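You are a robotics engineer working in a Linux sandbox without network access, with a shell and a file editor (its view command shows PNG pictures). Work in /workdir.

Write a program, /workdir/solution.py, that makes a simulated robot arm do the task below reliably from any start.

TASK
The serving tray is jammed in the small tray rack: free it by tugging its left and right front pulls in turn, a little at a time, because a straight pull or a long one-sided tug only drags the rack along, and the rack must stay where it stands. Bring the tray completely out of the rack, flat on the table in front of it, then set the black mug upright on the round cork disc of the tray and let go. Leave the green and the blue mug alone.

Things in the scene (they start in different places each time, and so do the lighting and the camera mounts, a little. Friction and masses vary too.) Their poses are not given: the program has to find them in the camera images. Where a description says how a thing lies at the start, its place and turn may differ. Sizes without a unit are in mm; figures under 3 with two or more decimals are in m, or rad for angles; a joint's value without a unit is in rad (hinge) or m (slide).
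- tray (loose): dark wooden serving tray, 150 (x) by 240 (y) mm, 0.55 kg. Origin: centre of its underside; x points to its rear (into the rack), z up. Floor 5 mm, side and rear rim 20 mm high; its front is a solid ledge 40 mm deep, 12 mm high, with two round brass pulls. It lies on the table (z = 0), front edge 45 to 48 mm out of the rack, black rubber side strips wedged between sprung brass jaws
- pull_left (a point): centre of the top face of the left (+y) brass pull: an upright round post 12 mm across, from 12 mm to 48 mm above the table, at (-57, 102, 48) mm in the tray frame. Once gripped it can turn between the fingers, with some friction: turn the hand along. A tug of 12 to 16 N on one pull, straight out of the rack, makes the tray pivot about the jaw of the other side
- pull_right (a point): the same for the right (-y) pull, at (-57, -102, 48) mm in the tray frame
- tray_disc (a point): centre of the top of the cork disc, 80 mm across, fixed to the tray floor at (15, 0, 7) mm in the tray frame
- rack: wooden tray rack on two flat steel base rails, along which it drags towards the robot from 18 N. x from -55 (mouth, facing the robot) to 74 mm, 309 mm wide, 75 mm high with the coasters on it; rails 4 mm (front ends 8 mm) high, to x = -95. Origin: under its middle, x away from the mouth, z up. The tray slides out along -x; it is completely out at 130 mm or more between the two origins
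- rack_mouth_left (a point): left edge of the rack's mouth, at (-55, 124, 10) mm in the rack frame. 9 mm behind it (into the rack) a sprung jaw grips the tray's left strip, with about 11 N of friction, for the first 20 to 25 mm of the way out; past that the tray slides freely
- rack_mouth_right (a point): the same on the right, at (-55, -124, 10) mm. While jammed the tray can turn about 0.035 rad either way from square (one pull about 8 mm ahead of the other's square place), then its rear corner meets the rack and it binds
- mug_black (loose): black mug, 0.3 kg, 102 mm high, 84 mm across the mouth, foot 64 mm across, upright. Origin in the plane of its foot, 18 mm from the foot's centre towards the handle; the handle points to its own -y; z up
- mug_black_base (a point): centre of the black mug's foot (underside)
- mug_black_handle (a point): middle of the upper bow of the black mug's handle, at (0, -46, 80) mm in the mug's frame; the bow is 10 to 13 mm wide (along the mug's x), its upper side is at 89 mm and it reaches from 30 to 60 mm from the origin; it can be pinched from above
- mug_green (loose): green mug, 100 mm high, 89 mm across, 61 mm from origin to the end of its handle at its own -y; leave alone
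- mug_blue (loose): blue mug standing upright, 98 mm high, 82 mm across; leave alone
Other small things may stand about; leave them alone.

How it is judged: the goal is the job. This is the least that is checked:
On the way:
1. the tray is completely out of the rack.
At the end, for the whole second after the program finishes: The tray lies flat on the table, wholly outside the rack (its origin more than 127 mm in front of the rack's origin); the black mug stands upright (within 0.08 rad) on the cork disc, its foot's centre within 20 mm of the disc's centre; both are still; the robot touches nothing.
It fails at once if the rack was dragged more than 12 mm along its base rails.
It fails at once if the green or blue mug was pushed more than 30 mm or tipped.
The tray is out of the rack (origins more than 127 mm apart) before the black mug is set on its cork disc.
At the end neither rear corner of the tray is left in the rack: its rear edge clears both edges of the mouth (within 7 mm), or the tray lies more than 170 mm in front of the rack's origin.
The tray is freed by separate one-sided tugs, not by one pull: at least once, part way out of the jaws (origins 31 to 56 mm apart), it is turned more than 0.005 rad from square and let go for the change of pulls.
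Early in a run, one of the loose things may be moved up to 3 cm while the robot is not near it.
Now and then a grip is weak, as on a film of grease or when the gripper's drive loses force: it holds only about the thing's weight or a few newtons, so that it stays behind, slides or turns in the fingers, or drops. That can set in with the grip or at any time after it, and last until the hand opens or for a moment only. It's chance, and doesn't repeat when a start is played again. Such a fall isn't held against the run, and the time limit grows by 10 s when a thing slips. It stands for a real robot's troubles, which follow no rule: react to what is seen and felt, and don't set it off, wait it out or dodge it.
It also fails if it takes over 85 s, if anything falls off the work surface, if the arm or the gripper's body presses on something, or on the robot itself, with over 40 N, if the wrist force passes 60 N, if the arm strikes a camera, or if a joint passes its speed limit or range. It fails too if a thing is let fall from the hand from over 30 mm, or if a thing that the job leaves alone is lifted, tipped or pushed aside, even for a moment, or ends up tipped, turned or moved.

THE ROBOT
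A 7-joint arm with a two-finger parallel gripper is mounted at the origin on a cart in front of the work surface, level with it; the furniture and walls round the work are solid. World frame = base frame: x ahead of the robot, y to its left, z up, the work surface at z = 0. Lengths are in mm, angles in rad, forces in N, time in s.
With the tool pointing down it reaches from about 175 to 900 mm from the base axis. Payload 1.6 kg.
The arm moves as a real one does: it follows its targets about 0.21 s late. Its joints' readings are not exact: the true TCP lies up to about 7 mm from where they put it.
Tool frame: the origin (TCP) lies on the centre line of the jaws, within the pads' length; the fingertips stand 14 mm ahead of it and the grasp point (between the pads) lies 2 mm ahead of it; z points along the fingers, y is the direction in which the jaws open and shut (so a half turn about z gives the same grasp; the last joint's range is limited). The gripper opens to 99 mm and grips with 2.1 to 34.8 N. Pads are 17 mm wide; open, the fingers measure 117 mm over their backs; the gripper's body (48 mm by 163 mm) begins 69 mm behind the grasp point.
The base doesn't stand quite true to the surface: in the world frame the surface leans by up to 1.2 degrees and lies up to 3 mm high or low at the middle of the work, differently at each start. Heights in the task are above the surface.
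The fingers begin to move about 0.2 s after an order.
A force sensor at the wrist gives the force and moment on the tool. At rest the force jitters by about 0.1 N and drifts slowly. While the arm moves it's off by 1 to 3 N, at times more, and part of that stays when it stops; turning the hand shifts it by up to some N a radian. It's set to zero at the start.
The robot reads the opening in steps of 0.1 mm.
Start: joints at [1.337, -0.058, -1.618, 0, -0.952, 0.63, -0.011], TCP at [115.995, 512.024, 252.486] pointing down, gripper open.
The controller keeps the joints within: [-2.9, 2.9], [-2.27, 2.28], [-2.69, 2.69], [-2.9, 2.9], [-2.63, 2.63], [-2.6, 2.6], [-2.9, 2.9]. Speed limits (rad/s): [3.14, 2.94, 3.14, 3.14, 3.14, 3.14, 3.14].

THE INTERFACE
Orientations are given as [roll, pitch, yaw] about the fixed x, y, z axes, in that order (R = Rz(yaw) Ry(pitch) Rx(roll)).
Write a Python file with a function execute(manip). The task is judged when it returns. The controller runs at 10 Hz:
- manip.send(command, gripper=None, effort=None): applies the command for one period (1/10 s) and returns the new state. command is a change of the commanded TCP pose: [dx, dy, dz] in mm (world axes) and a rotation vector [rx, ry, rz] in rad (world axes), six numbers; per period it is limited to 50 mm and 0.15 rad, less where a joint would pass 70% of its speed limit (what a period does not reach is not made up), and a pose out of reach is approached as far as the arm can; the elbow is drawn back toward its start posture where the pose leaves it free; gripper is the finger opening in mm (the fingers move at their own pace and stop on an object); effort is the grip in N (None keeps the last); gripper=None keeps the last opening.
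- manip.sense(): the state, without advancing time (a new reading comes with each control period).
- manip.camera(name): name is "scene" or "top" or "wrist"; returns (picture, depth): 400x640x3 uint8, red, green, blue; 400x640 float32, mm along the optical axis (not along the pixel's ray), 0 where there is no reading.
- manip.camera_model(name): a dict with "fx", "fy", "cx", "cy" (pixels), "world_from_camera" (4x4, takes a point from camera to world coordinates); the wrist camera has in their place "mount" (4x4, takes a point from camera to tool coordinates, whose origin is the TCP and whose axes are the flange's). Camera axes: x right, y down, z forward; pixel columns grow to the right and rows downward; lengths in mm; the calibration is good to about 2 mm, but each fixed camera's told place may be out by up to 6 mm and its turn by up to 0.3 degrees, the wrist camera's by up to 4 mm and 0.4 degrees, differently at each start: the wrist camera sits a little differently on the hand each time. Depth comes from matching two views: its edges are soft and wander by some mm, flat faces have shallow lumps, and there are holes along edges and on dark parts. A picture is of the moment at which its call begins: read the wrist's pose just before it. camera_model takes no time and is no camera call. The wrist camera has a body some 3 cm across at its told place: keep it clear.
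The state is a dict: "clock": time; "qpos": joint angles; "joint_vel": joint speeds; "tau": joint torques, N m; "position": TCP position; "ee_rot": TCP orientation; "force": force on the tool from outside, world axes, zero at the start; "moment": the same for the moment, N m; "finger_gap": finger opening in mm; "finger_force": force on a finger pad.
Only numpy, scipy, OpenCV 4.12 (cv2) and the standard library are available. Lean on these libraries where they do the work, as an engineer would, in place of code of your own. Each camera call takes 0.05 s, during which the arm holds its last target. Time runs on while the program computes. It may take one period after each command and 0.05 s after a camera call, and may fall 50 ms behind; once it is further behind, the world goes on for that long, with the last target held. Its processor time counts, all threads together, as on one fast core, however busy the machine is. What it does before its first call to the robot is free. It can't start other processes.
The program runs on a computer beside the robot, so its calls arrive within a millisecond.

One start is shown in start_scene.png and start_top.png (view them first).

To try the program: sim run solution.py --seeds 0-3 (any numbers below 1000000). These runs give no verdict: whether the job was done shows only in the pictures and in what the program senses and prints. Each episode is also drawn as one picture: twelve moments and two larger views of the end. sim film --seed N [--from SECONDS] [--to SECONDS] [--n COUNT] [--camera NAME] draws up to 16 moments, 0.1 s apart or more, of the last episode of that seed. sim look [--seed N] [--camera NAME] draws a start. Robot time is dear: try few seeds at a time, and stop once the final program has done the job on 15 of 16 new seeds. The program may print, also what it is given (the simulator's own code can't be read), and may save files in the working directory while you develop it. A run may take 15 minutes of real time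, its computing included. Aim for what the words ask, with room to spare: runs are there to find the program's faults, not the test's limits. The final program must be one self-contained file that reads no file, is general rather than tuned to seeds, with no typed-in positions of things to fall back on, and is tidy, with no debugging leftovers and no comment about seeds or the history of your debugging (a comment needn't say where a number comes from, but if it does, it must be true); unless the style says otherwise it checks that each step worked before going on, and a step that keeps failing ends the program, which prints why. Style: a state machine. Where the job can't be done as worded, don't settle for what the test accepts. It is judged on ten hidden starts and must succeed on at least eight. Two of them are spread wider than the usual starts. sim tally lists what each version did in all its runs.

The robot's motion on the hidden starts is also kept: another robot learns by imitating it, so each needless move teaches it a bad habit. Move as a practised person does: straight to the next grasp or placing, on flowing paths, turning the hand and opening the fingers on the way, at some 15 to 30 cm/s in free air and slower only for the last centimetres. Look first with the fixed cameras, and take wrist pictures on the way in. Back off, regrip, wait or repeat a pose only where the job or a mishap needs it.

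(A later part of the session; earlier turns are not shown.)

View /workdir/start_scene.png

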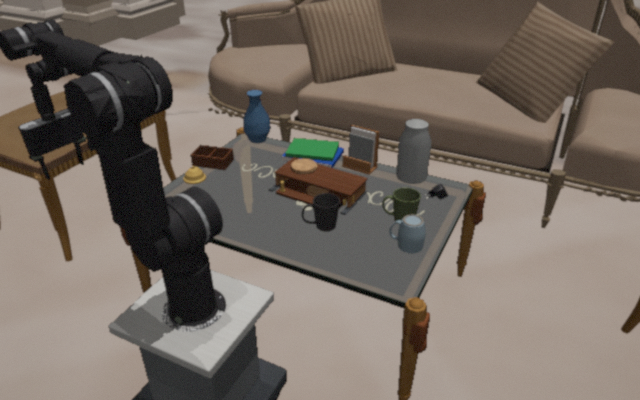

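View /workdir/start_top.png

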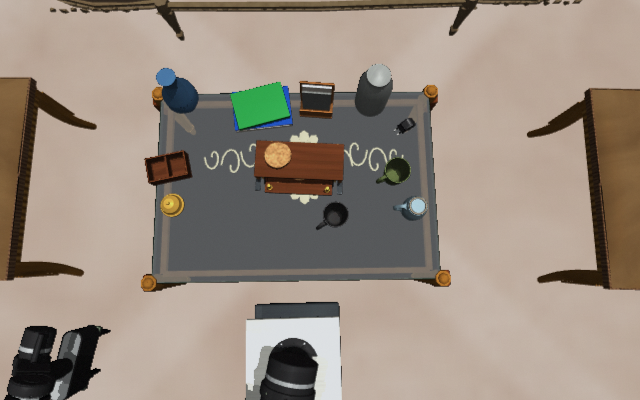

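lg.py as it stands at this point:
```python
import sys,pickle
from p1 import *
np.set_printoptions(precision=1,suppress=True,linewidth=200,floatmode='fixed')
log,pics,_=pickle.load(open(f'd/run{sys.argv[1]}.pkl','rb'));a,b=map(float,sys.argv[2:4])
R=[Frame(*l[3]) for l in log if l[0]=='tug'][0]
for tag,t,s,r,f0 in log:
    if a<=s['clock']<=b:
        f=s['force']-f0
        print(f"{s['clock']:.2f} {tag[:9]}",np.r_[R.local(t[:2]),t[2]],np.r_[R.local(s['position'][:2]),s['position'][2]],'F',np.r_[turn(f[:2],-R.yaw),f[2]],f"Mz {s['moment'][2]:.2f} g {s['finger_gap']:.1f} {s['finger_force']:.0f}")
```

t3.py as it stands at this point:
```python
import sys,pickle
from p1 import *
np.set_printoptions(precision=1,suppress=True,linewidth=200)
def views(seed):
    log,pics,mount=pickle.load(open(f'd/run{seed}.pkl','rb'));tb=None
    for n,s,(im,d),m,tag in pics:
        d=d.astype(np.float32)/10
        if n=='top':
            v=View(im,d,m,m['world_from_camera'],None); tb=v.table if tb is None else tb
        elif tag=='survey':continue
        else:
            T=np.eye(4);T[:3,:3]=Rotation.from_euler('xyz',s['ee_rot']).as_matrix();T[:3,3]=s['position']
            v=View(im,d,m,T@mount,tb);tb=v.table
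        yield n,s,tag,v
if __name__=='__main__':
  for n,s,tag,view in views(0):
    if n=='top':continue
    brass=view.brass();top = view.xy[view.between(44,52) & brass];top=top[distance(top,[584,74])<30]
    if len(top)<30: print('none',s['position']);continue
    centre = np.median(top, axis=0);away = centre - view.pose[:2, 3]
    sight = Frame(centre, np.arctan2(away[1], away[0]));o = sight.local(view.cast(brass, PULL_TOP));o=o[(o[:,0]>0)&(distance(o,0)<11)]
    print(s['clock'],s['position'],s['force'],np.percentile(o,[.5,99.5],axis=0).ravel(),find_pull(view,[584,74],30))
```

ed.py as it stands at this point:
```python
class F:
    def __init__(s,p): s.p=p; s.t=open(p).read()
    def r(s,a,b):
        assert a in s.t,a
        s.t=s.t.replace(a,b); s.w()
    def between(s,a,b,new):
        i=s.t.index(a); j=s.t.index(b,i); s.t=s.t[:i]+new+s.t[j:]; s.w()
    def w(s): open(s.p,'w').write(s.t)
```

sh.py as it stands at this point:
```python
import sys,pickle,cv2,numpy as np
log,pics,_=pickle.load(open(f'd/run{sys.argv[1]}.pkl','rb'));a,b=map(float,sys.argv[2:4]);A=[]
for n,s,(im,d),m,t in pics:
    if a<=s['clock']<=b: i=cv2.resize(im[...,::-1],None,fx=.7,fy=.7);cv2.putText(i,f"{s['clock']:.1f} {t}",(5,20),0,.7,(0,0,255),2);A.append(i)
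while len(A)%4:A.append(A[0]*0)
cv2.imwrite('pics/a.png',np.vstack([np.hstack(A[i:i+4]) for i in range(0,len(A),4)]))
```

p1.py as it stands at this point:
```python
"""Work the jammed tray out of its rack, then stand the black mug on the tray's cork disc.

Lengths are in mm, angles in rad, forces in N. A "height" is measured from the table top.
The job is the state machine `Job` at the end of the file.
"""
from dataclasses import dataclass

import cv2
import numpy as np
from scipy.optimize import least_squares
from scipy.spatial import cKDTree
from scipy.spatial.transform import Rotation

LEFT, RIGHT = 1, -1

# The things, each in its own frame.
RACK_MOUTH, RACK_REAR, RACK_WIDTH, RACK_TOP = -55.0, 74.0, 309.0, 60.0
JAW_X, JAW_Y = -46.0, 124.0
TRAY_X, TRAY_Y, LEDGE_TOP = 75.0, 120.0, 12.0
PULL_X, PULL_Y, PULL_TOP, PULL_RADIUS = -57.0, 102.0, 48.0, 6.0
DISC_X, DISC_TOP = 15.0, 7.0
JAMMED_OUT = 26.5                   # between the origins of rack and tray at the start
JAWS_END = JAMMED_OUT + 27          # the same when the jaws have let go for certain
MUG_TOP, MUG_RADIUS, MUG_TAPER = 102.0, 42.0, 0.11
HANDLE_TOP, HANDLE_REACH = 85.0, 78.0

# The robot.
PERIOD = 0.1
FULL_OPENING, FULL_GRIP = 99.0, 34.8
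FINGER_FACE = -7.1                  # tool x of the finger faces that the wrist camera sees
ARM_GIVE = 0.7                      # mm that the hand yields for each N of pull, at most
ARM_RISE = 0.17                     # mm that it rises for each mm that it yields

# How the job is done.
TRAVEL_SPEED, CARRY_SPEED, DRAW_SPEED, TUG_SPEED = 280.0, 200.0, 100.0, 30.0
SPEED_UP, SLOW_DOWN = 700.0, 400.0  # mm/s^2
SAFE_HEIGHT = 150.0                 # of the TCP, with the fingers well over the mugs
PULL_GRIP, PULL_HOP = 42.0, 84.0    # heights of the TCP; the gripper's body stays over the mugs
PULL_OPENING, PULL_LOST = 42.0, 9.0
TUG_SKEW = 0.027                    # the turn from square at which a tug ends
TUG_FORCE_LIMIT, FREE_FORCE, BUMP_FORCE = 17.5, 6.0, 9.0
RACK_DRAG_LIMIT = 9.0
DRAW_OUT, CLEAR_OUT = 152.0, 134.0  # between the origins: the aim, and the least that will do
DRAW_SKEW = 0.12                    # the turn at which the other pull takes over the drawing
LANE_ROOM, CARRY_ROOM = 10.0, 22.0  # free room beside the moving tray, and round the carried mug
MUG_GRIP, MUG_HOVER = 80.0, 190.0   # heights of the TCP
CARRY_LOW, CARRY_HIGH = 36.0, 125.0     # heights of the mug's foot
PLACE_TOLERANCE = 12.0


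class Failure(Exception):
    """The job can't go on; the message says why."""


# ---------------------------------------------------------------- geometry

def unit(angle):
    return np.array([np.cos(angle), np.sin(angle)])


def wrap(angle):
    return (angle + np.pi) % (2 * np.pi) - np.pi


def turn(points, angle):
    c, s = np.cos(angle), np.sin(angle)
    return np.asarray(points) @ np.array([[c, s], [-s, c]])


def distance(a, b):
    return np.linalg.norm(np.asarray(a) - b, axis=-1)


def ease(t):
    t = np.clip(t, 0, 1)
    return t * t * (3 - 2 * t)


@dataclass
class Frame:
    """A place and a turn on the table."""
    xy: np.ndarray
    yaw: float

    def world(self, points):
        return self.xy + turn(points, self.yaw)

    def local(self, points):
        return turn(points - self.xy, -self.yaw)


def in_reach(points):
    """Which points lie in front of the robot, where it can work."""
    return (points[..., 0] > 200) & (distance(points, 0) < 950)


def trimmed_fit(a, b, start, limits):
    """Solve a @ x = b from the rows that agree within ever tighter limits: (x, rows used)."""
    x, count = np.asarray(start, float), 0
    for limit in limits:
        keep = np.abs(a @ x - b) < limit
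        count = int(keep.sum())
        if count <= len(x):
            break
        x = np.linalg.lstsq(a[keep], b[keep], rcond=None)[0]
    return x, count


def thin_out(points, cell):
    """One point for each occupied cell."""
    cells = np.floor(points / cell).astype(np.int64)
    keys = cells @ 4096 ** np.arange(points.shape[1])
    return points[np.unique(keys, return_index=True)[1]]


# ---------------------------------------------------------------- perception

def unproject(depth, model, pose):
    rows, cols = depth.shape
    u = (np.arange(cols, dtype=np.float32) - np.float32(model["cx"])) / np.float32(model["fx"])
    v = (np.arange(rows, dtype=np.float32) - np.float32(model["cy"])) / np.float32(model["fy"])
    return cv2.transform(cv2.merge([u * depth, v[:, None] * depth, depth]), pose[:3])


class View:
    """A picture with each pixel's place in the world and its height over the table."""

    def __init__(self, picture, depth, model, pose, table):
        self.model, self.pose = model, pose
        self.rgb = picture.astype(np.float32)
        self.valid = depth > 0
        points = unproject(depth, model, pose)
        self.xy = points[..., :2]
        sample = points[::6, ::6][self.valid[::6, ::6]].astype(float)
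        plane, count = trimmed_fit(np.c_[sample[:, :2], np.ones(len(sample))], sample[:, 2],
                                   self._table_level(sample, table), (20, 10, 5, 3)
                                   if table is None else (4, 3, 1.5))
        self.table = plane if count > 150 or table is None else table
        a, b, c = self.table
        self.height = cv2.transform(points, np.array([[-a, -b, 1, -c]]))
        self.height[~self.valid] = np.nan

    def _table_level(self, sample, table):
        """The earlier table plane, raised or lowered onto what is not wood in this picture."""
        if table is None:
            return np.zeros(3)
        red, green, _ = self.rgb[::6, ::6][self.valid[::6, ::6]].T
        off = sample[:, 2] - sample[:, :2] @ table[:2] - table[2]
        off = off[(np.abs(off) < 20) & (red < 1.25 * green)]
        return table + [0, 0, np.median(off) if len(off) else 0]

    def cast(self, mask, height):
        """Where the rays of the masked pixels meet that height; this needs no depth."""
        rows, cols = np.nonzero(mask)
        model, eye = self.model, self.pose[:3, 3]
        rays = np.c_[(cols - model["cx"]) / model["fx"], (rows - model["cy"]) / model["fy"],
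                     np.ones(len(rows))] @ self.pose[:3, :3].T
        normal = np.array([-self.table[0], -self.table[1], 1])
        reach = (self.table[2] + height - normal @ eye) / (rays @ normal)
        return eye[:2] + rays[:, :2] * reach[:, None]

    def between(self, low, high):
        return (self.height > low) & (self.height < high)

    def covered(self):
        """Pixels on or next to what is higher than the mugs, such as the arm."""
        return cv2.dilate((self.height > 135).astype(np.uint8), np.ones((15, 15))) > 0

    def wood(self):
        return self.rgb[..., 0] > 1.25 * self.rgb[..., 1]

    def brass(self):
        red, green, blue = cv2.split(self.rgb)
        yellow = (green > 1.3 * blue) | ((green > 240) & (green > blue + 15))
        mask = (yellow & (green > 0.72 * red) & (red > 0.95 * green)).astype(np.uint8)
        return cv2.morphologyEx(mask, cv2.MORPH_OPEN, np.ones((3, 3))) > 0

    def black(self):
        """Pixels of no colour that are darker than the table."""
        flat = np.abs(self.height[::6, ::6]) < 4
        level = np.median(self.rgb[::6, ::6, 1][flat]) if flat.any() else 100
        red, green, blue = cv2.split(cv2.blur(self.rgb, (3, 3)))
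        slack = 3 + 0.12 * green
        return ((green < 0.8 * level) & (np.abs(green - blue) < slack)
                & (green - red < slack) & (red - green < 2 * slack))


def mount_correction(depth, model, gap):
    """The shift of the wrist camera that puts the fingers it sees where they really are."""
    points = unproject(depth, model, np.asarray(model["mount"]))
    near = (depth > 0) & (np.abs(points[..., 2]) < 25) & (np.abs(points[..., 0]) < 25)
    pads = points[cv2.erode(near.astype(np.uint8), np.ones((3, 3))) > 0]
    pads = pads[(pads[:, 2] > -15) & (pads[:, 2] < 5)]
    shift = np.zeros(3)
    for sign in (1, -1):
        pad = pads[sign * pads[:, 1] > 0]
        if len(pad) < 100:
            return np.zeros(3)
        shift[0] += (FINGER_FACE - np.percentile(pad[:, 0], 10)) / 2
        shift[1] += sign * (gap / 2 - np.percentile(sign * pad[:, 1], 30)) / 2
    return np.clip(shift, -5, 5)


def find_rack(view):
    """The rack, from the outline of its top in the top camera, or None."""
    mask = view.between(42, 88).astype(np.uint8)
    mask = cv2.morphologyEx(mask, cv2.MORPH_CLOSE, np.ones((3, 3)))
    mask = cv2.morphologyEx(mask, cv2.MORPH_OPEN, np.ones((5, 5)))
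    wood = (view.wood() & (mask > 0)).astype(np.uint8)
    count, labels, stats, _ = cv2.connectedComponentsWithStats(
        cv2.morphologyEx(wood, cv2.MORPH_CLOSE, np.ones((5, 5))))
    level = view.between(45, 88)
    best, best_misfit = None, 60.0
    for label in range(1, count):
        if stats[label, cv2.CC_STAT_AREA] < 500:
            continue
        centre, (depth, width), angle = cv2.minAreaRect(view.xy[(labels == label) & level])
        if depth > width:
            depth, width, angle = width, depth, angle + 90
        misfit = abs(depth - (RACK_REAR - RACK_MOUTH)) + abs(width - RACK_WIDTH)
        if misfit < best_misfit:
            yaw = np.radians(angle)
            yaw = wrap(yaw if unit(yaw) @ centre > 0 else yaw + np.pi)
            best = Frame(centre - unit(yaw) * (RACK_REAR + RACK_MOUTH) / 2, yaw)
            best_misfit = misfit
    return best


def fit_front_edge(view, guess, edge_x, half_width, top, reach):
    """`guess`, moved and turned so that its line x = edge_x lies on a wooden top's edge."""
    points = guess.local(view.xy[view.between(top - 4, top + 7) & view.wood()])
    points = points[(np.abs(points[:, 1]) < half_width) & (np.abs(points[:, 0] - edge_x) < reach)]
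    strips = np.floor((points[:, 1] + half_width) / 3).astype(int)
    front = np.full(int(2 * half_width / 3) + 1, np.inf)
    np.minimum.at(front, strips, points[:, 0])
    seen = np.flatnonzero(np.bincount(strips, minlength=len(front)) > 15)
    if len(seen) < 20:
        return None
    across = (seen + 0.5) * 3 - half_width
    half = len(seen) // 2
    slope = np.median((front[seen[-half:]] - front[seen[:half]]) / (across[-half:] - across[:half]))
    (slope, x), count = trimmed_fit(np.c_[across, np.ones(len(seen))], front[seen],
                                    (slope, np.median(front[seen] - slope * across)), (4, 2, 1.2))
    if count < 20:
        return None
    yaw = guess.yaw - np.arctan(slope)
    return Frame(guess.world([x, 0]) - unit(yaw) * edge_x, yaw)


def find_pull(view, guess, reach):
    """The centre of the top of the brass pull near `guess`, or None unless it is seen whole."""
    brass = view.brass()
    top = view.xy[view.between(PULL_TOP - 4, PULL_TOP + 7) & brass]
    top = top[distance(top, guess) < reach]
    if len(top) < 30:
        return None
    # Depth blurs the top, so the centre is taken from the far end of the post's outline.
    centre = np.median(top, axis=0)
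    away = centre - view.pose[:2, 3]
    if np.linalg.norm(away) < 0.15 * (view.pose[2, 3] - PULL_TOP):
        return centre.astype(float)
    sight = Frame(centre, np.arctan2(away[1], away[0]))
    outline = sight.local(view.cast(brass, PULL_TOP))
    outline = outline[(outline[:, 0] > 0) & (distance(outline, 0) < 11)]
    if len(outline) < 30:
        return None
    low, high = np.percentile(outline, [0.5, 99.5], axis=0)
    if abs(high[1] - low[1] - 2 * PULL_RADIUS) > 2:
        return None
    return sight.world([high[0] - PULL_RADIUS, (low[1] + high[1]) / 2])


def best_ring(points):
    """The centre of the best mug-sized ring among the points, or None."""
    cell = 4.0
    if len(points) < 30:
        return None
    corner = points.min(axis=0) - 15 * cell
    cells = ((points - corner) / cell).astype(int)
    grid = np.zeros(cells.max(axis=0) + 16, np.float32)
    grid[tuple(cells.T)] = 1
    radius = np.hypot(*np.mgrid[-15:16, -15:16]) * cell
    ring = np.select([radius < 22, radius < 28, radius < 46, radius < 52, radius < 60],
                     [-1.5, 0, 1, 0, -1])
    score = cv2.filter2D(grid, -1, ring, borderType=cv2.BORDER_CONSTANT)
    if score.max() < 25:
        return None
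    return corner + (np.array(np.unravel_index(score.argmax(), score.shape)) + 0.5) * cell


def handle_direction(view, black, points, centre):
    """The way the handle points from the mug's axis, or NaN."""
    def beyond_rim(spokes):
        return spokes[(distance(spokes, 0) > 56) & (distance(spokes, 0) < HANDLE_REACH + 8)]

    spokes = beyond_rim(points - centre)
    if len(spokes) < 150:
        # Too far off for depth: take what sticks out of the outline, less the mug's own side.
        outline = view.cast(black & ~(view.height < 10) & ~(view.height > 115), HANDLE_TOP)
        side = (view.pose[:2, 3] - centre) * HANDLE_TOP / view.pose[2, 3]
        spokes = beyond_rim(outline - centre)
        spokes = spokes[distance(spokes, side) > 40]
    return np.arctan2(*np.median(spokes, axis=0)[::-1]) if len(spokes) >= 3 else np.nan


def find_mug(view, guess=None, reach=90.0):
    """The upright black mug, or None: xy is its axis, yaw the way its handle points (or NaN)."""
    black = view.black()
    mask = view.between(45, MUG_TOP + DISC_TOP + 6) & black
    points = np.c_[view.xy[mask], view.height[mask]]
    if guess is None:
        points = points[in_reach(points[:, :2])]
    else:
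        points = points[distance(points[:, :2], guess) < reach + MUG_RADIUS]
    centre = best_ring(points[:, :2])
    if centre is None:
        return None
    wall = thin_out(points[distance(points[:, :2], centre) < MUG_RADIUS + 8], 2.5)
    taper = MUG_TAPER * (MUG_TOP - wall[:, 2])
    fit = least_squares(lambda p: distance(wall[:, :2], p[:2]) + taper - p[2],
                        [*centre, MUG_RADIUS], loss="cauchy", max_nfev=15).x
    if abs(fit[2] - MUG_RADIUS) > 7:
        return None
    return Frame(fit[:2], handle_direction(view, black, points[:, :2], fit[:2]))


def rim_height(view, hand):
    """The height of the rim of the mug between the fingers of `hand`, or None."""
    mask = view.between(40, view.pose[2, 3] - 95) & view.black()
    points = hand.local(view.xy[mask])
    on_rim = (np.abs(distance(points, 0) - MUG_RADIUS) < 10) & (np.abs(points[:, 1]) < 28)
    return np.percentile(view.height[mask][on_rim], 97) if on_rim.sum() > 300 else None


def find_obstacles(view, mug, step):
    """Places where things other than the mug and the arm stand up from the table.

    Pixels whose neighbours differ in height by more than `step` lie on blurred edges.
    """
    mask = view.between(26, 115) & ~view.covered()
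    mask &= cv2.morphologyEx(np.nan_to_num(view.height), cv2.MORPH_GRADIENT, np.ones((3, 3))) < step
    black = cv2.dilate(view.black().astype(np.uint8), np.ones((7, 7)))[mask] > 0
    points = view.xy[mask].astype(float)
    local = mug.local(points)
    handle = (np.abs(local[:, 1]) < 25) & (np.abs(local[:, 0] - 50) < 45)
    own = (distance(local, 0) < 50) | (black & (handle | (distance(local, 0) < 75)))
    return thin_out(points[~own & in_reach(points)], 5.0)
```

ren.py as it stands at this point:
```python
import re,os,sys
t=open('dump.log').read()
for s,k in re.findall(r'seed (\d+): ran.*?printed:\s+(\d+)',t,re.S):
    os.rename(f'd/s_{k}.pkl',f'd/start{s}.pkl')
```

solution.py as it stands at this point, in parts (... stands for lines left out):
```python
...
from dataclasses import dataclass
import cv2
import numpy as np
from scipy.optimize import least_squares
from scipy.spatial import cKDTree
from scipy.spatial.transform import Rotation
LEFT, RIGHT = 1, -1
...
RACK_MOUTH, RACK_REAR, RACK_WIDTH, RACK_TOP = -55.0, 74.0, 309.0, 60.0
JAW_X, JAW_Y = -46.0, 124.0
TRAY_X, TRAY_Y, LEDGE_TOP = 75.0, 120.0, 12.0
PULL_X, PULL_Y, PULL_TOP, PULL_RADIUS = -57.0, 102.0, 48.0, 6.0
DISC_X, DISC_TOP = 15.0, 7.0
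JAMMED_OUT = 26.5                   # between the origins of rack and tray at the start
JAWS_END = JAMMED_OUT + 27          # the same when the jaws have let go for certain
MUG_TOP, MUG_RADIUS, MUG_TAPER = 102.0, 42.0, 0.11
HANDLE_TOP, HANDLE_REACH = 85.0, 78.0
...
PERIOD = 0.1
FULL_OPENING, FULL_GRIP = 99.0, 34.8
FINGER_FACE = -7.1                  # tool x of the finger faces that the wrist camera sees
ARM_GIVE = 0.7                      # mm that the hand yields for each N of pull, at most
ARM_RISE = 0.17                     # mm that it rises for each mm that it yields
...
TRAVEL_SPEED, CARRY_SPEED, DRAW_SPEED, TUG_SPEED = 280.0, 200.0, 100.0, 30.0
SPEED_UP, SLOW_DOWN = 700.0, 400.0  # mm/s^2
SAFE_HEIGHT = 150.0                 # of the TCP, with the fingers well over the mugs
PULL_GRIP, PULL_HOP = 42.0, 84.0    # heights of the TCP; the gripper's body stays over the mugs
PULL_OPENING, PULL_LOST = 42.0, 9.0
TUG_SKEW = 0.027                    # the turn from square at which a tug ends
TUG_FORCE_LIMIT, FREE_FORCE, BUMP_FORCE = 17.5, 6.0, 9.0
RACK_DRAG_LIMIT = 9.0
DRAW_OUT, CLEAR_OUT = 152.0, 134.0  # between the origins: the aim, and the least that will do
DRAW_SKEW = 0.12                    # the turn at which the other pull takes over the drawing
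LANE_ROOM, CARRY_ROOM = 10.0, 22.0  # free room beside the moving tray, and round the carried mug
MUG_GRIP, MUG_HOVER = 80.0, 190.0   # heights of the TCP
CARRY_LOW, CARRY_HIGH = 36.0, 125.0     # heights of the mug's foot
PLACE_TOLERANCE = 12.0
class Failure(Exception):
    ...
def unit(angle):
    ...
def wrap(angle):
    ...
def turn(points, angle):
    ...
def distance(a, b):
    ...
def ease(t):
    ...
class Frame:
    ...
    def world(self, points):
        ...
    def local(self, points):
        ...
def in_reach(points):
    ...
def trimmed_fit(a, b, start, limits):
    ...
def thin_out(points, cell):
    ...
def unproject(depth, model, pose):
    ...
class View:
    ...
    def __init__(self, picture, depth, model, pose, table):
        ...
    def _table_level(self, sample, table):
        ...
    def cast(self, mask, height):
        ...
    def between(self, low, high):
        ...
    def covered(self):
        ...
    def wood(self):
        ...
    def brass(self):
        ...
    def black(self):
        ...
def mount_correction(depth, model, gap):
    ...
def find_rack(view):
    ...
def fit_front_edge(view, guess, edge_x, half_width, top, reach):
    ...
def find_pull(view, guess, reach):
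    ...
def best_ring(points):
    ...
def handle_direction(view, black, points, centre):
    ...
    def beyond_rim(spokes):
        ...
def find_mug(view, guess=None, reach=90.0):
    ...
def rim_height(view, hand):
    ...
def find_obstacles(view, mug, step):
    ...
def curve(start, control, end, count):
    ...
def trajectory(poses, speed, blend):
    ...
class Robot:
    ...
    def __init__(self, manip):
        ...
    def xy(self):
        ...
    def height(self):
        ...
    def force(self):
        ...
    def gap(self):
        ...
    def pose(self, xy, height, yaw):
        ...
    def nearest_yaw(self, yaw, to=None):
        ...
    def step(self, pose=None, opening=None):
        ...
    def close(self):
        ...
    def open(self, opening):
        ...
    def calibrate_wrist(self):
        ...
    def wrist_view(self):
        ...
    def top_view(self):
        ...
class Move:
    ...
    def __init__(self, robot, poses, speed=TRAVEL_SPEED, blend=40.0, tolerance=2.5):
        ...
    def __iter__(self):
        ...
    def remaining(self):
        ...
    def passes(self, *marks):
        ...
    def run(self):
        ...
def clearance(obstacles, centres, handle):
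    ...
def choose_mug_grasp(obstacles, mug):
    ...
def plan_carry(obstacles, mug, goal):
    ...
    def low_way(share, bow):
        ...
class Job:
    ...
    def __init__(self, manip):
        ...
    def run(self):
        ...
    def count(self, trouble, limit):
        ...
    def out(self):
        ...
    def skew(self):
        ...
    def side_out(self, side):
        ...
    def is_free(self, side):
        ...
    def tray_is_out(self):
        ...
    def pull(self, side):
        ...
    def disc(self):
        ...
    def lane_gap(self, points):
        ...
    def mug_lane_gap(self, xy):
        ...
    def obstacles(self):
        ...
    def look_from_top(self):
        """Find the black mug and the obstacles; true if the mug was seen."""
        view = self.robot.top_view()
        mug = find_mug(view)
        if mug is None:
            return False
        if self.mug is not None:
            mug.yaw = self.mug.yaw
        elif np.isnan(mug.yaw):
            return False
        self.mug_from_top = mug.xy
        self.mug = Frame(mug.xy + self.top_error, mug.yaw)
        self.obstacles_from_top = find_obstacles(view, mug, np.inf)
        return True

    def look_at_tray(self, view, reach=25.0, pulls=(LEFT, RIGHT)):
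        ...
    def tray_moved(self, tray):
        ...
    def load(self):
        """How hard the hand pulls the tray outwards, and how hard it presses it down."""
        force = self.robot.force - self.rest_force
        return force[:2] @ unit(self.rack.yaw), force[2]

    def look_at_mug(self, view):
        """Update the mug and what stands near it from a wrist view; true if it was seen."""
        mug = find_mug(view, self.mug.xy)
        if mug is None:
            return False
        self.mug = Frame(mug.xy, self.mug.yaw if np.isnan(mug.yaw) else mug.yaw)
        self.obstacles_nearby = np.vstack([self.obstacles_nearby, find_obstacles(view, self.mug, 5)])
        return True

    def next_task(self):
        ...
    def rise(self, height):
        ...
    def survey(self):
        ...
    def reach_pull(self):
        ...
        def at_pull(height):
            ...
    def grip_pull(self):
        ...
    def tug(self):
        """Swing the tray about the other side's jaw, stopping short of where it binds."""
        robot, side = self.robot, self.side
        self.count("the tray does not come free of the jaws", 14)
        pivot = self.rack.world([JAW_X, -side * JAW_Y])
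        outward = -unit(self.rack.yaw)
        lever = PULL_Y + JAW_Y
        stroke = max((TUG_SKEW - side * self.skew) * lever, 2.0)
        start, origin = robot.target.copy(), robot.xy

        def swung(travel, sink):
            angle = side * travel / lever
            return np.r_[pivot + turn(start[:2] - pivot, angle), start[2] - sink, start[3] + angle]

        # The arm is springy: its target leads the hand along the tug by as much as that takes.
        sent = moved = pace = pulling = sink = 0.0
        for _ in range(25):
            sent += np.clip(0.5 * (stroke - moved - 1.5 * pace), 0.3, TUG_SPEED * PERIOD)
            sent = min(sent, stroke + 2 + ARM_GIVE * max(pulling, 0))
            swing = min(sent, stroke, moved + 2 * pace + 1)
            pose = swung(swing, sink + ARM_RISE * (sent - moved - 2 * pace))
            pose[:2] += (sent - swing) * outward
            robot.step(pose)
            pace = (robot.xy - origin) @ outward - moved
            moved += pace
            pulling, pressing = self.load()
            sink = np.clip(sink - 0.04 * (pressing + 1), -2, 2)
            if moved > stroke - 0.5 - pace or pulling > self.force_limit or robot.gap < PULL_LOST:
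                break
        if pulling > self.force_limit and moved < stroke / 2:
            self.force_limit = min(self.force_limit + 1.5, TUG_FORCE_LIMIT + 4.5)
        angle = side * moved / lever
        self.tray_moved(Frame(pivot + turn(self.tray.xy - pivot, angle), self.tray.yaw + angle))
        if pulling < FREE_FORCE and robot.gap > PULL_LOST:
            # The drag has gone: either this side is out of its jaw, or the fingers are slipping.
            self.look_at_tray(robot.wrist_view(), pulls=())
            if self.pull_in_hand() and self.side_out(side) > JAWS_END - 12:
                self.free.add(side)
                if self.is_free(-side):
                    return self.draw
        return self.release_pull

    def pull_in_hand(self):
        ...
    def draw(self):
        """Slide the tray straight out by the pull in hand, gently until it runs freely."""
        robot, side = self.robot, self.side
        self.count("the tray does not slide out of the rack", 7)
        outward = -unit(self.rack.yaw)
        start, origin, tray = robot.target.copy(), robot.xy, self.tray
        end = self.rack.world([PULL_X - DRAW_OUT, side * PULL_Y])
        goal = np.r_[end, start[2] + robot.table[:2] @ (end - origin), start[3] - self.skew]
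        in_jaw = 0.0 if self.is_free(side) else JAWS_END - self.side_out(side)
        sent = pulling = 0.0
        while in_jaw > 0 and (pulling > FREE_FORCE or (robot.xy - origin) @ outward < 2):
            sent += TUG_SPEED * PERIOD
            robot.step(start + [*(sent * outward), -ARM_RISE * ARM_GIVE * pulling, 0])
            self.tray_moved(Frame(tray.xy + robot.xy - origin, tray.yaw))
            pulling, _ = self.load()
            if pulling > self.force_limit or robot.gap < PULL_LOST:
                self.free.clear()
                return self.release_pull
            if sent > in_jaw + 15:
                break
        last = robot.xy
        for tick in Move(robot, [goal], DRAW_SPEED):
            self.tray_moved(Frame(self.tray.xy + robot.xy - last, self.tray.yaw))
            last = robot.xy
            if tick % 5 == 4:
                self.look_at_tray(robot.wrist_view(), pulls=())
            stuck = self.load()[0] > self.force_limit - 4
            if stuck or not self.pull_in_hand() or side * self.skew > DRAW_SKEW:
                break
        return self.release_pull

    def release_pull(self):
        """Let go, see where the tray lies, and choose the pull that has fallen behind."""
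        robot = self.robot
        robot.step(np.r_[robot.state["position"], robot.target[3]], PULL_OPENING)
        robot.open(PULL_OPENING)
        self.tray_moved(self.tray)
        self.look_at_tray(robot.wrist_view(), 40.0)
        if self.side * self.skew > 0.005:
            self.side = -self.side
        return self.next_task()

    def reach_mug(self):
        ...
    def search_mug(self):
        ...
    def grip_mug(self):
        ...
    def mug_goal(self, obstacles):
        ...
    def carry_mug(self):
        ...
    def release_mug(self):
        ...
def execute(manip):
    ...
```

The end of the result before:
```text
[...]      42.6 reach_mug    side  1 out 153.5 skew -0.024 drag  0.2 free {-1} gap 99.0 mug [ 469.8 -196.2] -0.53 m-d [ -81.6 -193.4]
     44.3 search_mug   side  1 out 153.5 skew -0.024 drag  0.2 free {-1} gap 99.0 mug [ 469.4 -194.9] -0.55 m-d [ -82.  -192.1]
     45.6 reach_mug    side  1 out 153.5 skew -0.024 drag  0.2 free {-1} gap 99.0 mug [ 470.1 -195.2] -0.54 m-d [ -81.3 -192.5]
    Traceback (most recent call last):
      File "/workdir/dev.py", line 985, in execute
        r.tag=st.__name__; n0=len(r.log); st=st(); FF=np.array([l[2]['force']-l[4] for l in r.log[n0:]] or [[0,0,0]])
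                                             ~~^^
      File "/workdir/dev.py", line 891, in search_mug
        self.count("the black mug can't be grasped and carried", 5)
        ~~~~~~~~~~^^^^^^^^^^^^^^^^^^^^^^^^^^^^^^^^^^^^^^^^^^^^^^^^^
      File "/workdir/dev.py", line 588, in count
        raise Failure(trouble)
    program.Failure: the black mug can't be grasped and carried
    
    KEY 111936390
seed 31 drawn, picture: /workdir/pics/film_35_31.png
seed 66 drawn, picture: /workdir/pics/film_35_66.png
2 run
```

```bash
cd /workdir; python3 lg.py 2 7.6 8.5; python3 lg.py 3 11.4 12.3; python3 lg.py 4 7.6 8.5;python3 lg.py 4 13.2 14; python3 lg.py 0 8.4 9.3;python3 lg.py 31 25.8 27.3;  python3 sh.py 66 29 35; python3 - <<'E'
from t3 import *
A=[]
for n,s,tag,v in views(66):
    if 30<s['clock']<35 or 3<s['clock']<9:
        i=v.rgb.astype(np.uint8)[...,::-1].copy();i[v.black()&v.between(45,115),2]=255;A.append(cv2.resize(i,None,fx=.7,fy=.7))
cv2.imwrite('pics/a.png',np.vstack([cv2.imread('pics/a.png'),np.hstack(A[:4])]))
E
```

View /workdir/pics/a.png

```text
7.65 grip_pull [ -80.7 -101.8   38.0] [ -80.4 -101.5   38.6] F [-0.4  1.3  2.9] Mz 0.00 g 10.8 35
7.75 grip_pull [ -80.7 -101.8   38.0] [ -80.4 -101.5   38.6] F [-0.3  1.4  2.6] Mz 0.01 g 10.8 35
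7.85 tug [ -83.7 -101.6   37.5] [ -80.4 -101.5   38.6] F [-0.3  1.3  4.0] Mz 0.05 g 10.8 35
7.95 tug [ -86.7 -101.6   37.2] [ -80.5 -101.6   38.4] F [1.7 2.0 4.1] Mz 0.05 g 10.8 35
8.05 tug [ -89.7 -101.6   37.0] [ -81.5 -101.6   38.0] F [5.5 2.7 1.4] Mz 0.03 g 10.8 35
8.15 tug [ -92.6 -101.1   37.0] [ -83.5 -101.6   37.8] F [6.5 1.7 0.5] Mz 0.05 g 10.8 35
8.25 tug [ -95.5 -100.3   37.3] [ -86.4 -101.6   37.8] F [ 2.5 -0.3  0.7] Mz 0.03 g 10.4 34
8.35 tug [-96.2 -99.5  38.0] [ -94.2 -101.0   36.4] F [ 0.8  0.4 -0.4] Mz 0.01 g 1.6 0
8.45 release_p [ -94.2 -101.0   36.4] [ -95.2 -100.9   37.1] F [ 1.5 -0.4 -0.7] Mz 0.00 g 0.4 0
11.45 grip_pull [-91.8 102.8  43.1] [-91.6 103.2  43.8] F [-0.6 -0.3  0.8] Mz -0.01 g 10.7 35
11.55 grip_pull [-91.8 102.8  43.1] [-91.6 103.2  43.8] F [-0.6 -0.3  1.2] Mz 0.00 g 10.7 35
11.65 tug [-94.8 102.6  42.6] [-91.6 103.2  43.7] F [-0.8 -0.4  3.0] Mz 0.00 g 10.7 33
11.75 tug [-97.8 102.6  42.2] [-91.8 103.2  43.5] F [ 1.5 -0.9  2.4] Mz -0.02 g 10.7 33
11.85 tug [-100.8  102.5   41.9] [-92.9 103.3  43.2] F [ 4.5 -0.8  0.0] Mz -0.03 g 10.7 33
11.95 tug [-103.8  101.8   42.0] [-95.1 103.3  43.0] F [ 5.9 -0.1 -0.6] Mz -0.04 g 10.7 33
12.05 tug [-106.3  100.8   42.3] [-101.0  102.9   42.5] F [-6.1 -2.0  0.1] Mz -0.02 g 7.0 16
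12.15 release_p [-101.0  102.9   42.5] [-105.4  102.4   41.5] F [-0.4  0.0 -0.2] Mz -0.00 g 0.9 0
12.25 release_p [-101.0  102.9   42.5] [-105.0  102.3   42.3] F [-3.1 -0.3 -1.7] Mz 0.00 g 0.4 1
7.65 grip_pull [ -81.9 -102.1   39.4] [ -81.6 -101.7   40.4] F [-0.4 -0.1  2.5] Mz 0.02 g 10.8 35
7.75 grip_pull [ -81.9 -102.1   39.4] [ -81.6 -101.7   40.4] F [-0.3  0.0  2.4] Mz 0.02 g 10.8 35
7.85 tug [ -84.9 -101.9   38.9] [ -81.6 -101.7   40.4] F [-0.3  0.0  3.9] Mz 0.03 g 10.8 35
7.95 tug [ -87.9 -101.9   38.5] [ -81.6 -101.7   40.4] F [0.7 0.7 6.0] Mz 0.07 g 10.8 35
8.05 tug [ -90.9 -101.9   38.3] [ -81.8 -101.7   40.3] F [5.1 0.2 2.7] Mz 0.03 g 10.8 35
8.15 tug [ -93.9 -101.8   38.1] [ -83.2 -101.8   40.2] F [ 8.1 -0.2  0.6] Mz 0.05 g 10.8 35
8.25 tug [ -96.9 -101.2   38.2] [ -85.3 -101.9   40.0] F [9.0 0.2 0.1] Mz 0.06 g 10.8 35
8.35 tug [ -99.0 -100.5   38.5] [ -88.9 -101.8   39.8] F [-2.3  7.5  2.1] Mz 0.09 g 9.2 18
8.50 release_p [ -88.9 -101.8   39.8] [ -98.3 -101.4   38.1] F [-1.4  0.0 -0.3] Mz -0.00 g 0.4 0
13.20 grip_pull [-88.8 102.9  38.0] [-88.6 103.3  39.0] F [ 0.4 -1.2  2.2] Mz 0.02 g 10.8 35
13.30 grip_pull [-88.8 102.9  38.0] [-88.6 103.3  39.0] F [ 0.4 -1.2  2.0] Mz 0.01 g 10.8 35
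13.40 tug [-91.8 102.7  37.5] [-88.6 103.3  39.0] F [ 0.1 -1.3  3.2] Mz 0.01 g 10.8 35
13.50 tug [-94.8 102.8  37.2] [-88.6 103.4  38.9] F [ 2.1 -2.2  5.5] Mz 0.00 g 10.8 35
13.60 tug [-97.8 102.7  37.0] [-89.4 103.4  38.7] F [ 5.9 -1.8  1.7] Mz -0.04 g 10.8 35
13.70 tug [-100.8  102.3   37.0] [-91.6 103.4  38.4] F [ 7.0 -1.2  0.3] Mz -0.04 g 10.8 35
13.80 tug [-103.2  101.2   37.4] [-94.2 103.4  38.1] F [ 6.2 -1.1 -0.6] Mz -0.02 g 10.8 35
13.90 tug [-104.0  100.6   37.9] [-102.2  102.4   36.8] F [ 0.3  0.1 -1.0] Mz 0.01 g 2.2 0
14.00 release_p [-102.2  102.4   36.8] [-103.2  102.0   37.3] F [ 0.5  0.3 -0.1] Mz -0.00 g 0.4 0
8.45 grip_pull [ -78.8 -102.3   43.0] [ -78.6 -102.1   43.3] F [-0.1  0.4  2.4] Mz 0.00 g 10.8 35
8.55 tug [ -81.8 -102.2   43.0] [ -78.6 -102.2   43.3] F [-0.3  0.4  3.8] Mz 0.01 g 10.8 35
8.65 tug [ -84.8 -102.2   43.3] [ -78.6 -102.2   43.3] F [1.9 0.3 3.9] Mz 0.06 g 10.8 35
8.75 tug [ -87.8 -102.2   43.0] [ -78.8 -102.2   43.3] F [ 8.1  1.0 -2.1] Mz 0.04 g 10.8 35
8.85 tug [ -90.8 -102.1   41.7] [ -79.5 -102.3   43.4] F [10.4  1.2 -4.6] Mz 0.04 g 10.8 35
8.95 tug [ -93.8 -101.8   40.9] [ -81.2 -102.3   43.5] F [10.7  0.1 -2.3] Mz 0.04 g 10.8 35
9.05 tug [ -96.8 -101.2   40.7] [ -82.9 -102.4   43.5] F [11.5 -1.2 -0.3] Mz 0.07 g 10.8 35
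9.15 tug [ -99.2 -100.8   40.6] [ -89.7 -101.9   42.5] F [ 1.0 -0.9 -0.1] Mz 0.02 g 5.8 0
9.25 release_p [ -89.7 -101.9   42.5] [ -97.7 -101.3   40.1] F [-0.4 -0.3 -0.1] Mz 0.00 g 0.7 0
25.80 draw [-142.5  102.8   45.4] [-124.5  102.6   45.7] F [ 4.3 -1.7  3.1] Mz -0.03 g 10.7 35
25.90 draw [-152.4  102.7   45.3] [-133.0  102.6   45.6] F [ 3.8 -2.6  2.4] Mz -0.05 g 10.7 35
26.00 draw [-162.3  102.7   45.2] [-143.0  102.6   45.4] F [ 2.1 -1.8  0.3] Mz -0.06 g 10.7 35
26.15 draw [-172.2  102.6   45.0] [-157.3  102.6   45.1] F [ 0.8 -1.7 -0.6] Mz -0.07 g 10.7 35
26.25 draw [-182.1  102.6   44.9] [-164.0  102.7   45.0] F [ 2.5 -2.2 -0.4] Mz -0.08 g 10.7 35
26.35 draw [-192.0  102.5   44.8] [-172.4  102.6   44.9] F [ 2.3 -2.1 -0.5] Mz -0.07 g 10.7 35
26.45 draw [-201.3  102.5   44.7] [-182.4  102.7   44.7] F [ 2.3 -0.9 -1.2] Mz -0.08 g 10.7 35
26.55 draw [-207.2  102.5   44.6] [-192.6  103.0   44.5] F [-0.1 -0.1 -2.9] Mz 0.05 g 10.7 35
26.70 draw [-209.2  102.5   44.6] [-203.5  103.0   44.6] F [-0.6  0.1 -3.6] Mz 0.05 g 10.7 35
26.80 draw [-209.2  102.5   44.6] [-206.3  103.0   44.9] F [-0.1 -0.4 -3.7] Mz 0.06 g 10.7 35
26.90 draw [-209.2  102.5   44.6] [-207.9  102.9   44.7] F [ 0.4 -0.3 -3.5] Mz 0.03 g 10.7 35
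27.00 release_p [-207.9  102.9   44.7] [-208.6  102.8   44.4] F [ 0.9 -0.2 -3.7] Mz 0.06 g 10.7 35
27.10 release_p [-207.9  102.9   44.7] [-208.7  102.8   44.4] F [ 0.5 -0.3 -3.7] Mz 0.01 g 10.7 35
27.20 release_p [-207.9  102.9   44.7] [-208.5  103.0   44.6] F [ 0.2 -0.1 -0.4] Mz -0.01 g 27.3 0
```

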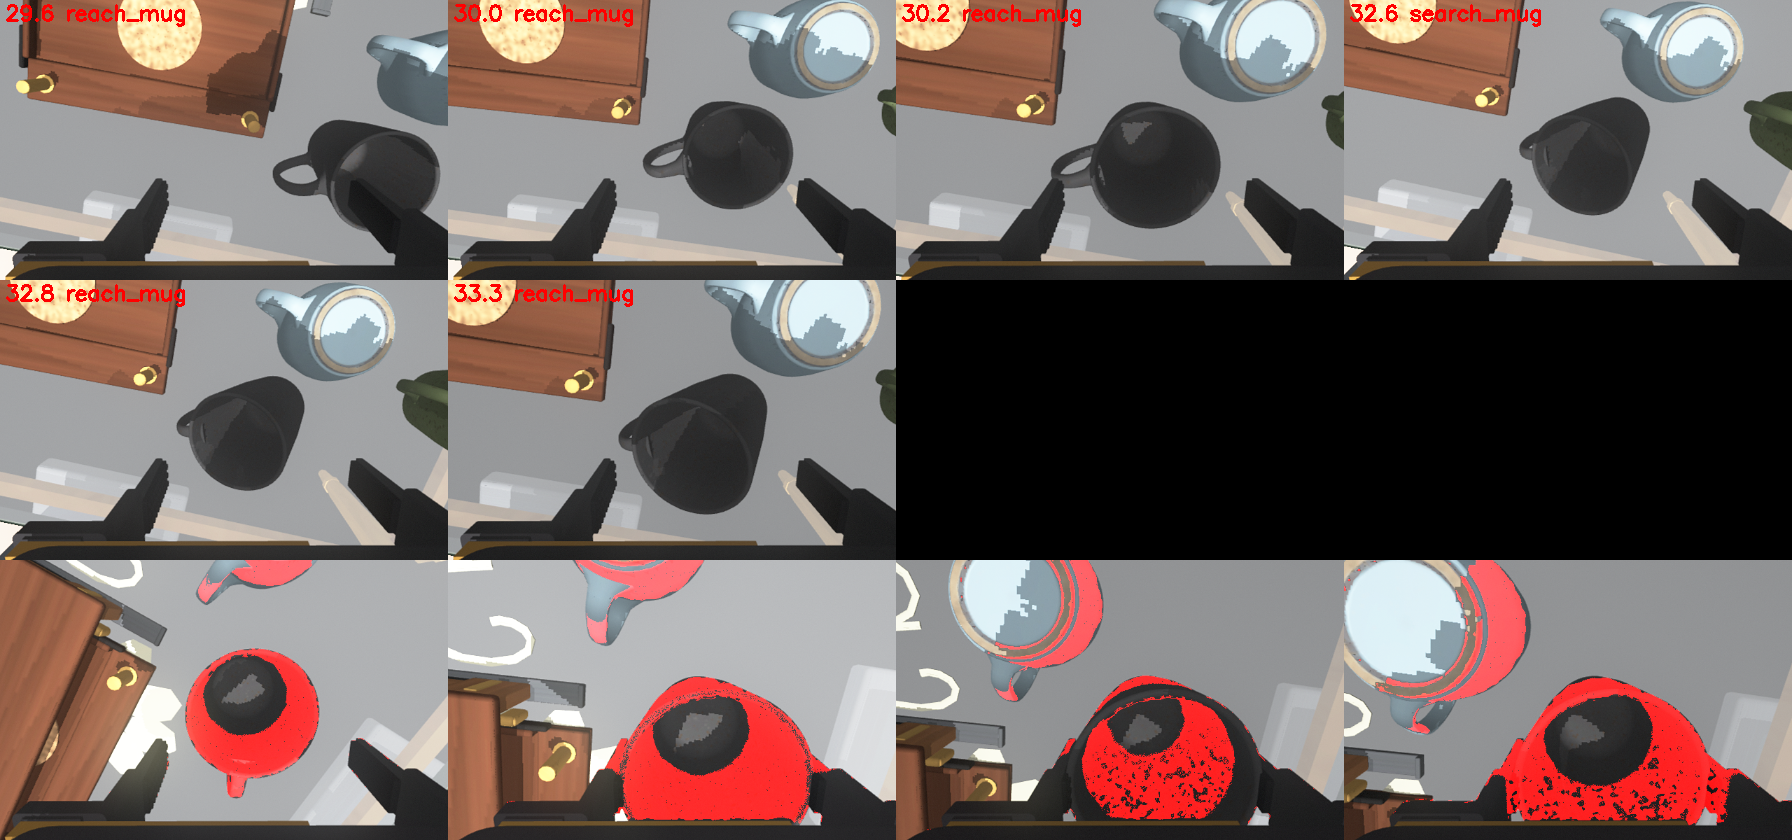

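```bash
cd /workdir; python3 - <<'E'
from ed import F
a=F('p1.py');b=F('p2.py')
a.between('        slack = 3','\n\ndef mount_corr','''        slack = 3 + 0.07 * green
        return ((green < 0.8 * level) & (green - blue < 2 * slack) & (blue - red < 1.5 * slack)
                & (green - red < slack) & (red - green < 3 * slack))
''')
a.between('def handle_direction','def find_mug','''def handle_direction(spokes):
    """The direction of the narrow strip that sticks out from the mug's axis, or NaN."""
    spokes = spokes[(distance(spokes, 0) > 52) & (distance(spokes, 0) < HANDLE_REACH + 8)]
    spokes = thin_out(spokes, 3.0)
    angles = np.arange(-np.pi, np.pi, 0.06)
    ahead = spokes @ unit(angles) > 0
    aside = np.abs(spokes @ unit(angles + np.pi / 2))
    strip, flanks = ahead & (aside < 9), ahead & (aside > 13) & (aside < 22)
    score = strip.sum(axis=0) - flanks.sum(axis=0)
    if score.max() < 6:
        return np.nan
    return np.arctan2(*spokes[strip[:, score.argmax()]].mean(axis=0)[::-1])


''')
a.between('def find_mug','def rim_height','''def fit_mug_wall(points):
    """The axis of the best mug-shaped cone among (x, y, height) points, and the points on it."""
    centre = best_ring(points[:, :2])
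    if centre is None:
        return None, None
    wall = thin_out(points[distance(points[:, :2], centre) < MUG_RADIUS + 8], 2.5)
    taper = MUG_TAPER * (MUG_TOP - wall[:, 2])
    fit = least_squares(lambda p: distance(wall[:, :2], p[:2]) + taper - p[2],
                        [*centre, MUG_RADIUS], loss="cauchy", max_nfev=15)
    if abs(fit.x[2] - MUG_RADIUS) > 8:
        return None, None
    return fit.x[:2], wall[np.abs(fit.fun) < 3]


def find_mug_from_top(view):
    """The black mug, roughly, or None: xy is its axis, yaw the way its handle points (or NaN)."""
    black = view.black()
    centre, _ = fit_mug_wall(view.points(black & view.between(45, 115) & in_reach(view.xy)))
    if centre is None:
        return None
    # Depth misses the handle from so far: take what sticks out of the outline, less the mug's side.
    spokes = view.cast(black & ~(view.height < 10) & ~(view.height > 115), HANDLE_TOP) - centre
    side = (view.pose[:2, 3] - centre) * HANDLE_TOP / view.pose[2, 3]
    return Frame(centre, handle_direction(spokes[distance(spokes, side) > 40]))


def find_mug_from_wrist(view, guess):
    """The black mug near `guess`, or None unless it stands upright there."""
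    points = view.points(view.black() & view.between(45, 118))
    points = points[distance(points[:, :2], guess) < 135]
    centre, wall = fit_mug_wall(points)
    if centre is None:
        return None
    rim = wall[wall[:, 2] > MUG_TOP - 10, :2] - centre
    sectors = np.unique(np.floor(np.arctan2(rim[:, 1], rim[:, 0]) / (np.pi / 12)))
    if len(sectors) < 16:
        return None
    return Frame(centre, handle_direction(points[points[:, 2] > 65, :2] - centre))


''')
a.r('''    def between(self''','''    def points(self, mask):
        return np.c_[self.xy[mask], self.height[mask]]

    def between(self''')
b.r('find_mug(view)','find_mug_from_top(view)');b.r('find_mug(view, self','find_mug_from_wrist(view, self')
b.r('start[3] - self.skew]','start[3] - side * DRAW_TWIST]')
a.r('DRAW_SKEW =','DRAW_TWIST = 0.03                   # turn of the hand against the drag of the tray\'s far side\nDRAW_SKEW =')
a.r('152.0, 134.0','155.0, 134.0')
b.r('pulling = sink = 0.0','pulling = sink = drift = 0.0')
b.r('(sent - swing) * outward','(sent - swing) * outward + drift * across')
b.r('''        lever = PULL_Y''','''        across = unit(self.rack.yaw + np.pi / 2)
        lever = PULL_Y''')
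b.r('''            pulling, pressing = self.load()
''','''            pulling, sideways, pressing = self.load()
            drift = np.clip(drift + 0.12 * sideways, -3, 3)
''')
b.r('pulling, _ = self.load()','pulling = self.load()[0]')
b.between('        """How hard the hand pulls','\n    def ','''        """The tray's force on the hand: into the rack, to the left, and upwards."""
        force = self.robot.force - self.rest_force
        return np.r_[turn(force[:2], -self.rack.yaw), force[2]]
''')
b.r('''        robot.step(np.r_[robot.state''','''        held = self.pull_in_hand()
        robot.step(np.r_[robot.state''')
b.r('self.skew > 0.005:','self.skew > (-0.01 if held else 0.005):')
E
cat > t5.py <<'E'
from t3 import *
for s in range(24):
    o=pickle.load(open(f'd/start{s}.pkl','rb')); m=o['top'][1]; r=[]
    for im,d in(o['top'][0],o['top2']):
        g=find_mug_from_top(View(im,d,m,m['world_from_camera'],None)); r+=[g and (g.xy,round(float(g.yaw),2))]
    print(s,r)
for sd in sys.argv[1:]:
    g=None;print('seed',sd)
    for n,s,tag,v in views(sd):
        if n=='top': g=m=find_mug_from_top(v)
        elif 'mug' in tag and tag!='carry_mug': m=find_mug_from_wrist(v,s['position'][:2])
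        elif tag=='carry_mug': r=rim_height(v,Frame(s['position'][:2],s['ee_rot'][2])); print(r and round(r-s['position'][2]+v.table@[*s['position'][:2],1],1),end=' ');continue
        else: continue
        print(n[0],round(s['clock']),m and f"{m.xy} {m.yaw:.2f}",end=' | ')
    print()
E
python3 t5.py 0 1 2 3 4 5 31 66 | sed 's/array//g'
```

```text
0 [(([ 543.2, -457.7]), 1.29), (([ 541.5, -459.4]), 1.29)]
1 [(([ 416.5, -375.7]), 1.68), (([ 412.9, -377.8]), 1.63)]
2 [(([ 659.7, -265.2]), 1.56), (([ 660.3, -267.2]), 1.51)]
3 [(([ 388.9, -237. ]), 1.47), (([ 391.5, -236.7]), 1.52)]
4 [(([ 579.1, -309.4]), 1.6), (([ 581.2, -310. ]), 1.6)]
5 [(([ 368.8, -282.8]), 1.44), (([ 370.5, -284.3]), 1.48)]
6 [(([ 532.2, -257.2]), 1.95), (([ 530.6, -255.8]), 1.95)]
7 [(([ 350.8, -330.4]), 1.38), (([ 351.3, -330.8]), 1.4)]
8 [(([ 448.2, -334.8]), 1.53), (([ 448.2, -334.5]), 1.53)]
9 [(([ 505.7, -380.6]), 1.59), (([ 506.6, -377.8]), 1.54)]
10 [(([ 416.9, -200. ]), 1.42), (([ 415.3, -200.1]), 1.41)]
11 [(([ 437.9, -422.8]), 1.53), (([ 436.4, -420.9]), 1.48)]
12 [(([ 509.7, -175.3]), 1.72), (([ 509.7, -172.7]), 1.71)]
13 [(([ 579.6, -350.8]), 2.03), (([ 580.7, -349.6]), 2.06)]
14 [(([ 366.4, -357. ]), 1.28), (([ 368.3, -358.9]), 1.3)]
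15 [(([ 390.3, -349.4]), 1.67), (([ 388.6, -351.6]), 1.65)]
16 [(([ 486.3, -232.3]), 1.66), (([ 480. , -231.9]), 1.59)]
17 [(([ 440.4, -444. ]), 1.55), (([ 438.3, -443.4]), 1.54)]
18 [(([ 488.8, -247.3]), 1.84), (([ 487.9, -246.1]), 1.84)]
19 [(([ 453.3, -358. ]), 1.66), (([ 451.4, -360.1]), 1.65)]
20 [(([ 582.7, -381.1]), 1.78), (([ 585.5, -379.9]), 1.78)]
21 [(([ 458.3, -363.1]), 1.79), (([ 459.8, -363. ]), 1.82)]
22 [(([ 580.8, -370.7]), 1.72), (([ 581.9, -370.7]), 1.77)]
23 [(([ 474.5, -459.8]), 1.47), (([ 473.7, -464. ]), 1.43)]
seed 0
t 0 [ 543.8 -461.2] 1.30 | t 4 [ 547.4 -478. ] 1.30 | t 14 [ 547.7 -477.5] 1.30 | t 21 [ 546.1 -476.7] 1.29 | t 29 [ 547.6 -474.9] 1.35 | w 32 None | w 34 [ 537.5 -479. ] 1.19 | w 35 [ 538.4 -478.4] 1.19 | w 35 [ 538.5 -478.5] 1.21 | 22.0 22.0 21.9 22.0 21.9 21.9 21.9 21.9 22.0 w 41 [516.  -17.1] 1.19 | 
seed 1
t 0 [ 413.2 -376.6] 1.63 | t 3 [ 438.8 -388.9] 1.66 | t 11 [ 436.9 -386.7] 1.64 | t 13 [ 438.9 -387.4] 1.67 | t 21 [ 436.9 -386. ] 1.64 | w 24 None | w 26 [ 436.3 -391.6] 1.68 | w 27 [ 437.1 -391.8] 1.66 | w 27 [ 437.3 -392.1] 1.68 | 19.9 20.0 20.0 20.0 20.0 19.9 19.8 19.8 19.8 w 34 [521.7  96.3] 1.68 | 
seed 2
t 0 [ 653.5 -267.4] 1.47 | t 4 [ 673.7 -255.1] 1.49 | t 13 [ 671.8 -256.8] 1.47 | t 20 [ 673.4 -257. ] 1.49 | w 24 None | w 25 [ 661.9 -263.9] 1.33 | w 25 [ 663.  -262.7] 1.36 | w 26 [ 663.3 -262.7] 1.37 | 10.3 10.3 10.3 10.3 10.3 10.2 10.2 10.2 10.2 w 32 [437.4 -23.5] 1.29 | 
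seed 3
t 0 [ 393.9 -241.8] 1.55 | t 4 [ 416.4 -251.7] 1.59 | t 11 [ 416.1 -248.9] 1.57 | t 13 [ 417.9 -248.4] 1.61 | t 20 [ 415.1 -251.1] 1.55 | w 23 None | w 25 [ 410.  -242.9] 1.56 | w 25 [ 410.9 -242.6] 1.55 | w 26 [ 411.3 -243.2] 1.54 | 20.2 20.2 20.3 20.3 20.2 20.0 w 31 [546.7  40.2] 1.55 | 
seed 4
t 0 [ 580.8 -307.8] 1.60 | t 4 [ 597.4 -317.4] 1.60 | t 13 [ 595.9 -318.1] 1.59 | t 15 [ 596.7 -318.2] 1.60 | t 22 [ 596.5 -316.9] 1.60 | w 26 None | w 28 [ 598.9 -320.7] 1.54 | w 28 [ 599.3 -320.5] 1.54 | w 28 [ 599.8 -320.4] 1.55 | 21.1 21.1 21.2 21.1 21.1 21.1 20.9 20.7 19.8 w 34 [555.4  94.1] 1.55 | 
seed 5
t 0 [ 369.3 -284.6] 1.46 | t 3 [ 368.3 -280.3] 1.43 | t 10 [ 344.5 -268.4] 1.47 | t 12 [ 347.1 -272.3] 1.52 | t 19 [ 344.8 -273.8] 1.48 | w 23 None | w 24 [ 341.2 -274.5] 1.47 | w 25 [ 342.8 -274.2] 1.46 | w 25 [ 342.8 -274.2] 1.46 | 21.8 21.6 21.6 21.7 21.6 21.3 21.4 w 30 [428.8 115.5] 1.48 | 
seed 31
t 0 [ 537.2 -170.2] 2.38 | w 3 [ 508.5 -169.2] 2.36 | w 4 [ 508.8 -169. ] 2.35 | w 4 [ 510.2 -169.3] 2.34 | 20.2 20.4 20.4 w 8 [ 509.6 -239.1] 2.33 | t 10 [ 516.1 -234.7] 2.29 | t 17 [ 518.6 -234.1] 2.34 | t 25 [ 520.1 -232.2] 2.38 | w 28 None | w 29 [ 508.5 -238. ] 2.38 | w 29 [ 508.8 -239.2] 2.34 | w 29 [ 509.5 -239.1] 2.33 | 20.2 20.5 20.3 20.4 20.3 20.2 w 34 [571.6 -49.2] 2.34 | 
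seed 66
t 0 [ 507.8 -127. ] 2.08 | w 4 [ 515.8 -143.8] 1.99 | 21.6 21.9 21.8 21.9 w 8 [ 476.7 -203.2] 1.99 | t 11 [ 532.6 -405.9] 1.53 | t 18 [ 531.7 -406.4] 1.55 | t 26 [ 471.9 -201.9] 1.97 | w 29 None | w 30 [ 476.1 -202.2] 2.04 | w 30 [ 476.3 -203. ] 2.02 | w 30 [ 476.6 -203.3] 2.00 | w 33 [ 471.1 -203.8] -3.09 | w 33 [ 470.9 -203.2] -0.50 | w 33 [ 469.9 -200.8] -1.57 | w 35 [ 468.9 -197.5] nan | w 35 [ 469.6 -199.1] -0.57 | w 36 [ 469.  -196.4] 1.78 | w 38 [ 469.8 -197.6] -2.69 | w 38 [ 469.1 -196.8] 2.82 | w 39 [ 469. -196.] 1.74 | w 41 [ 469.9 -197.1] -2.65 | w 41 [ 469.  -195.4] -2.97 | w 42 [ 469.6 -195.8] 1.87 | w 44 [ 469.2 -194.6] -2.87 | w 44 [ 469.2 -194.6] nan | w 45 [ 469.9 -194.9] 1.84 |
```

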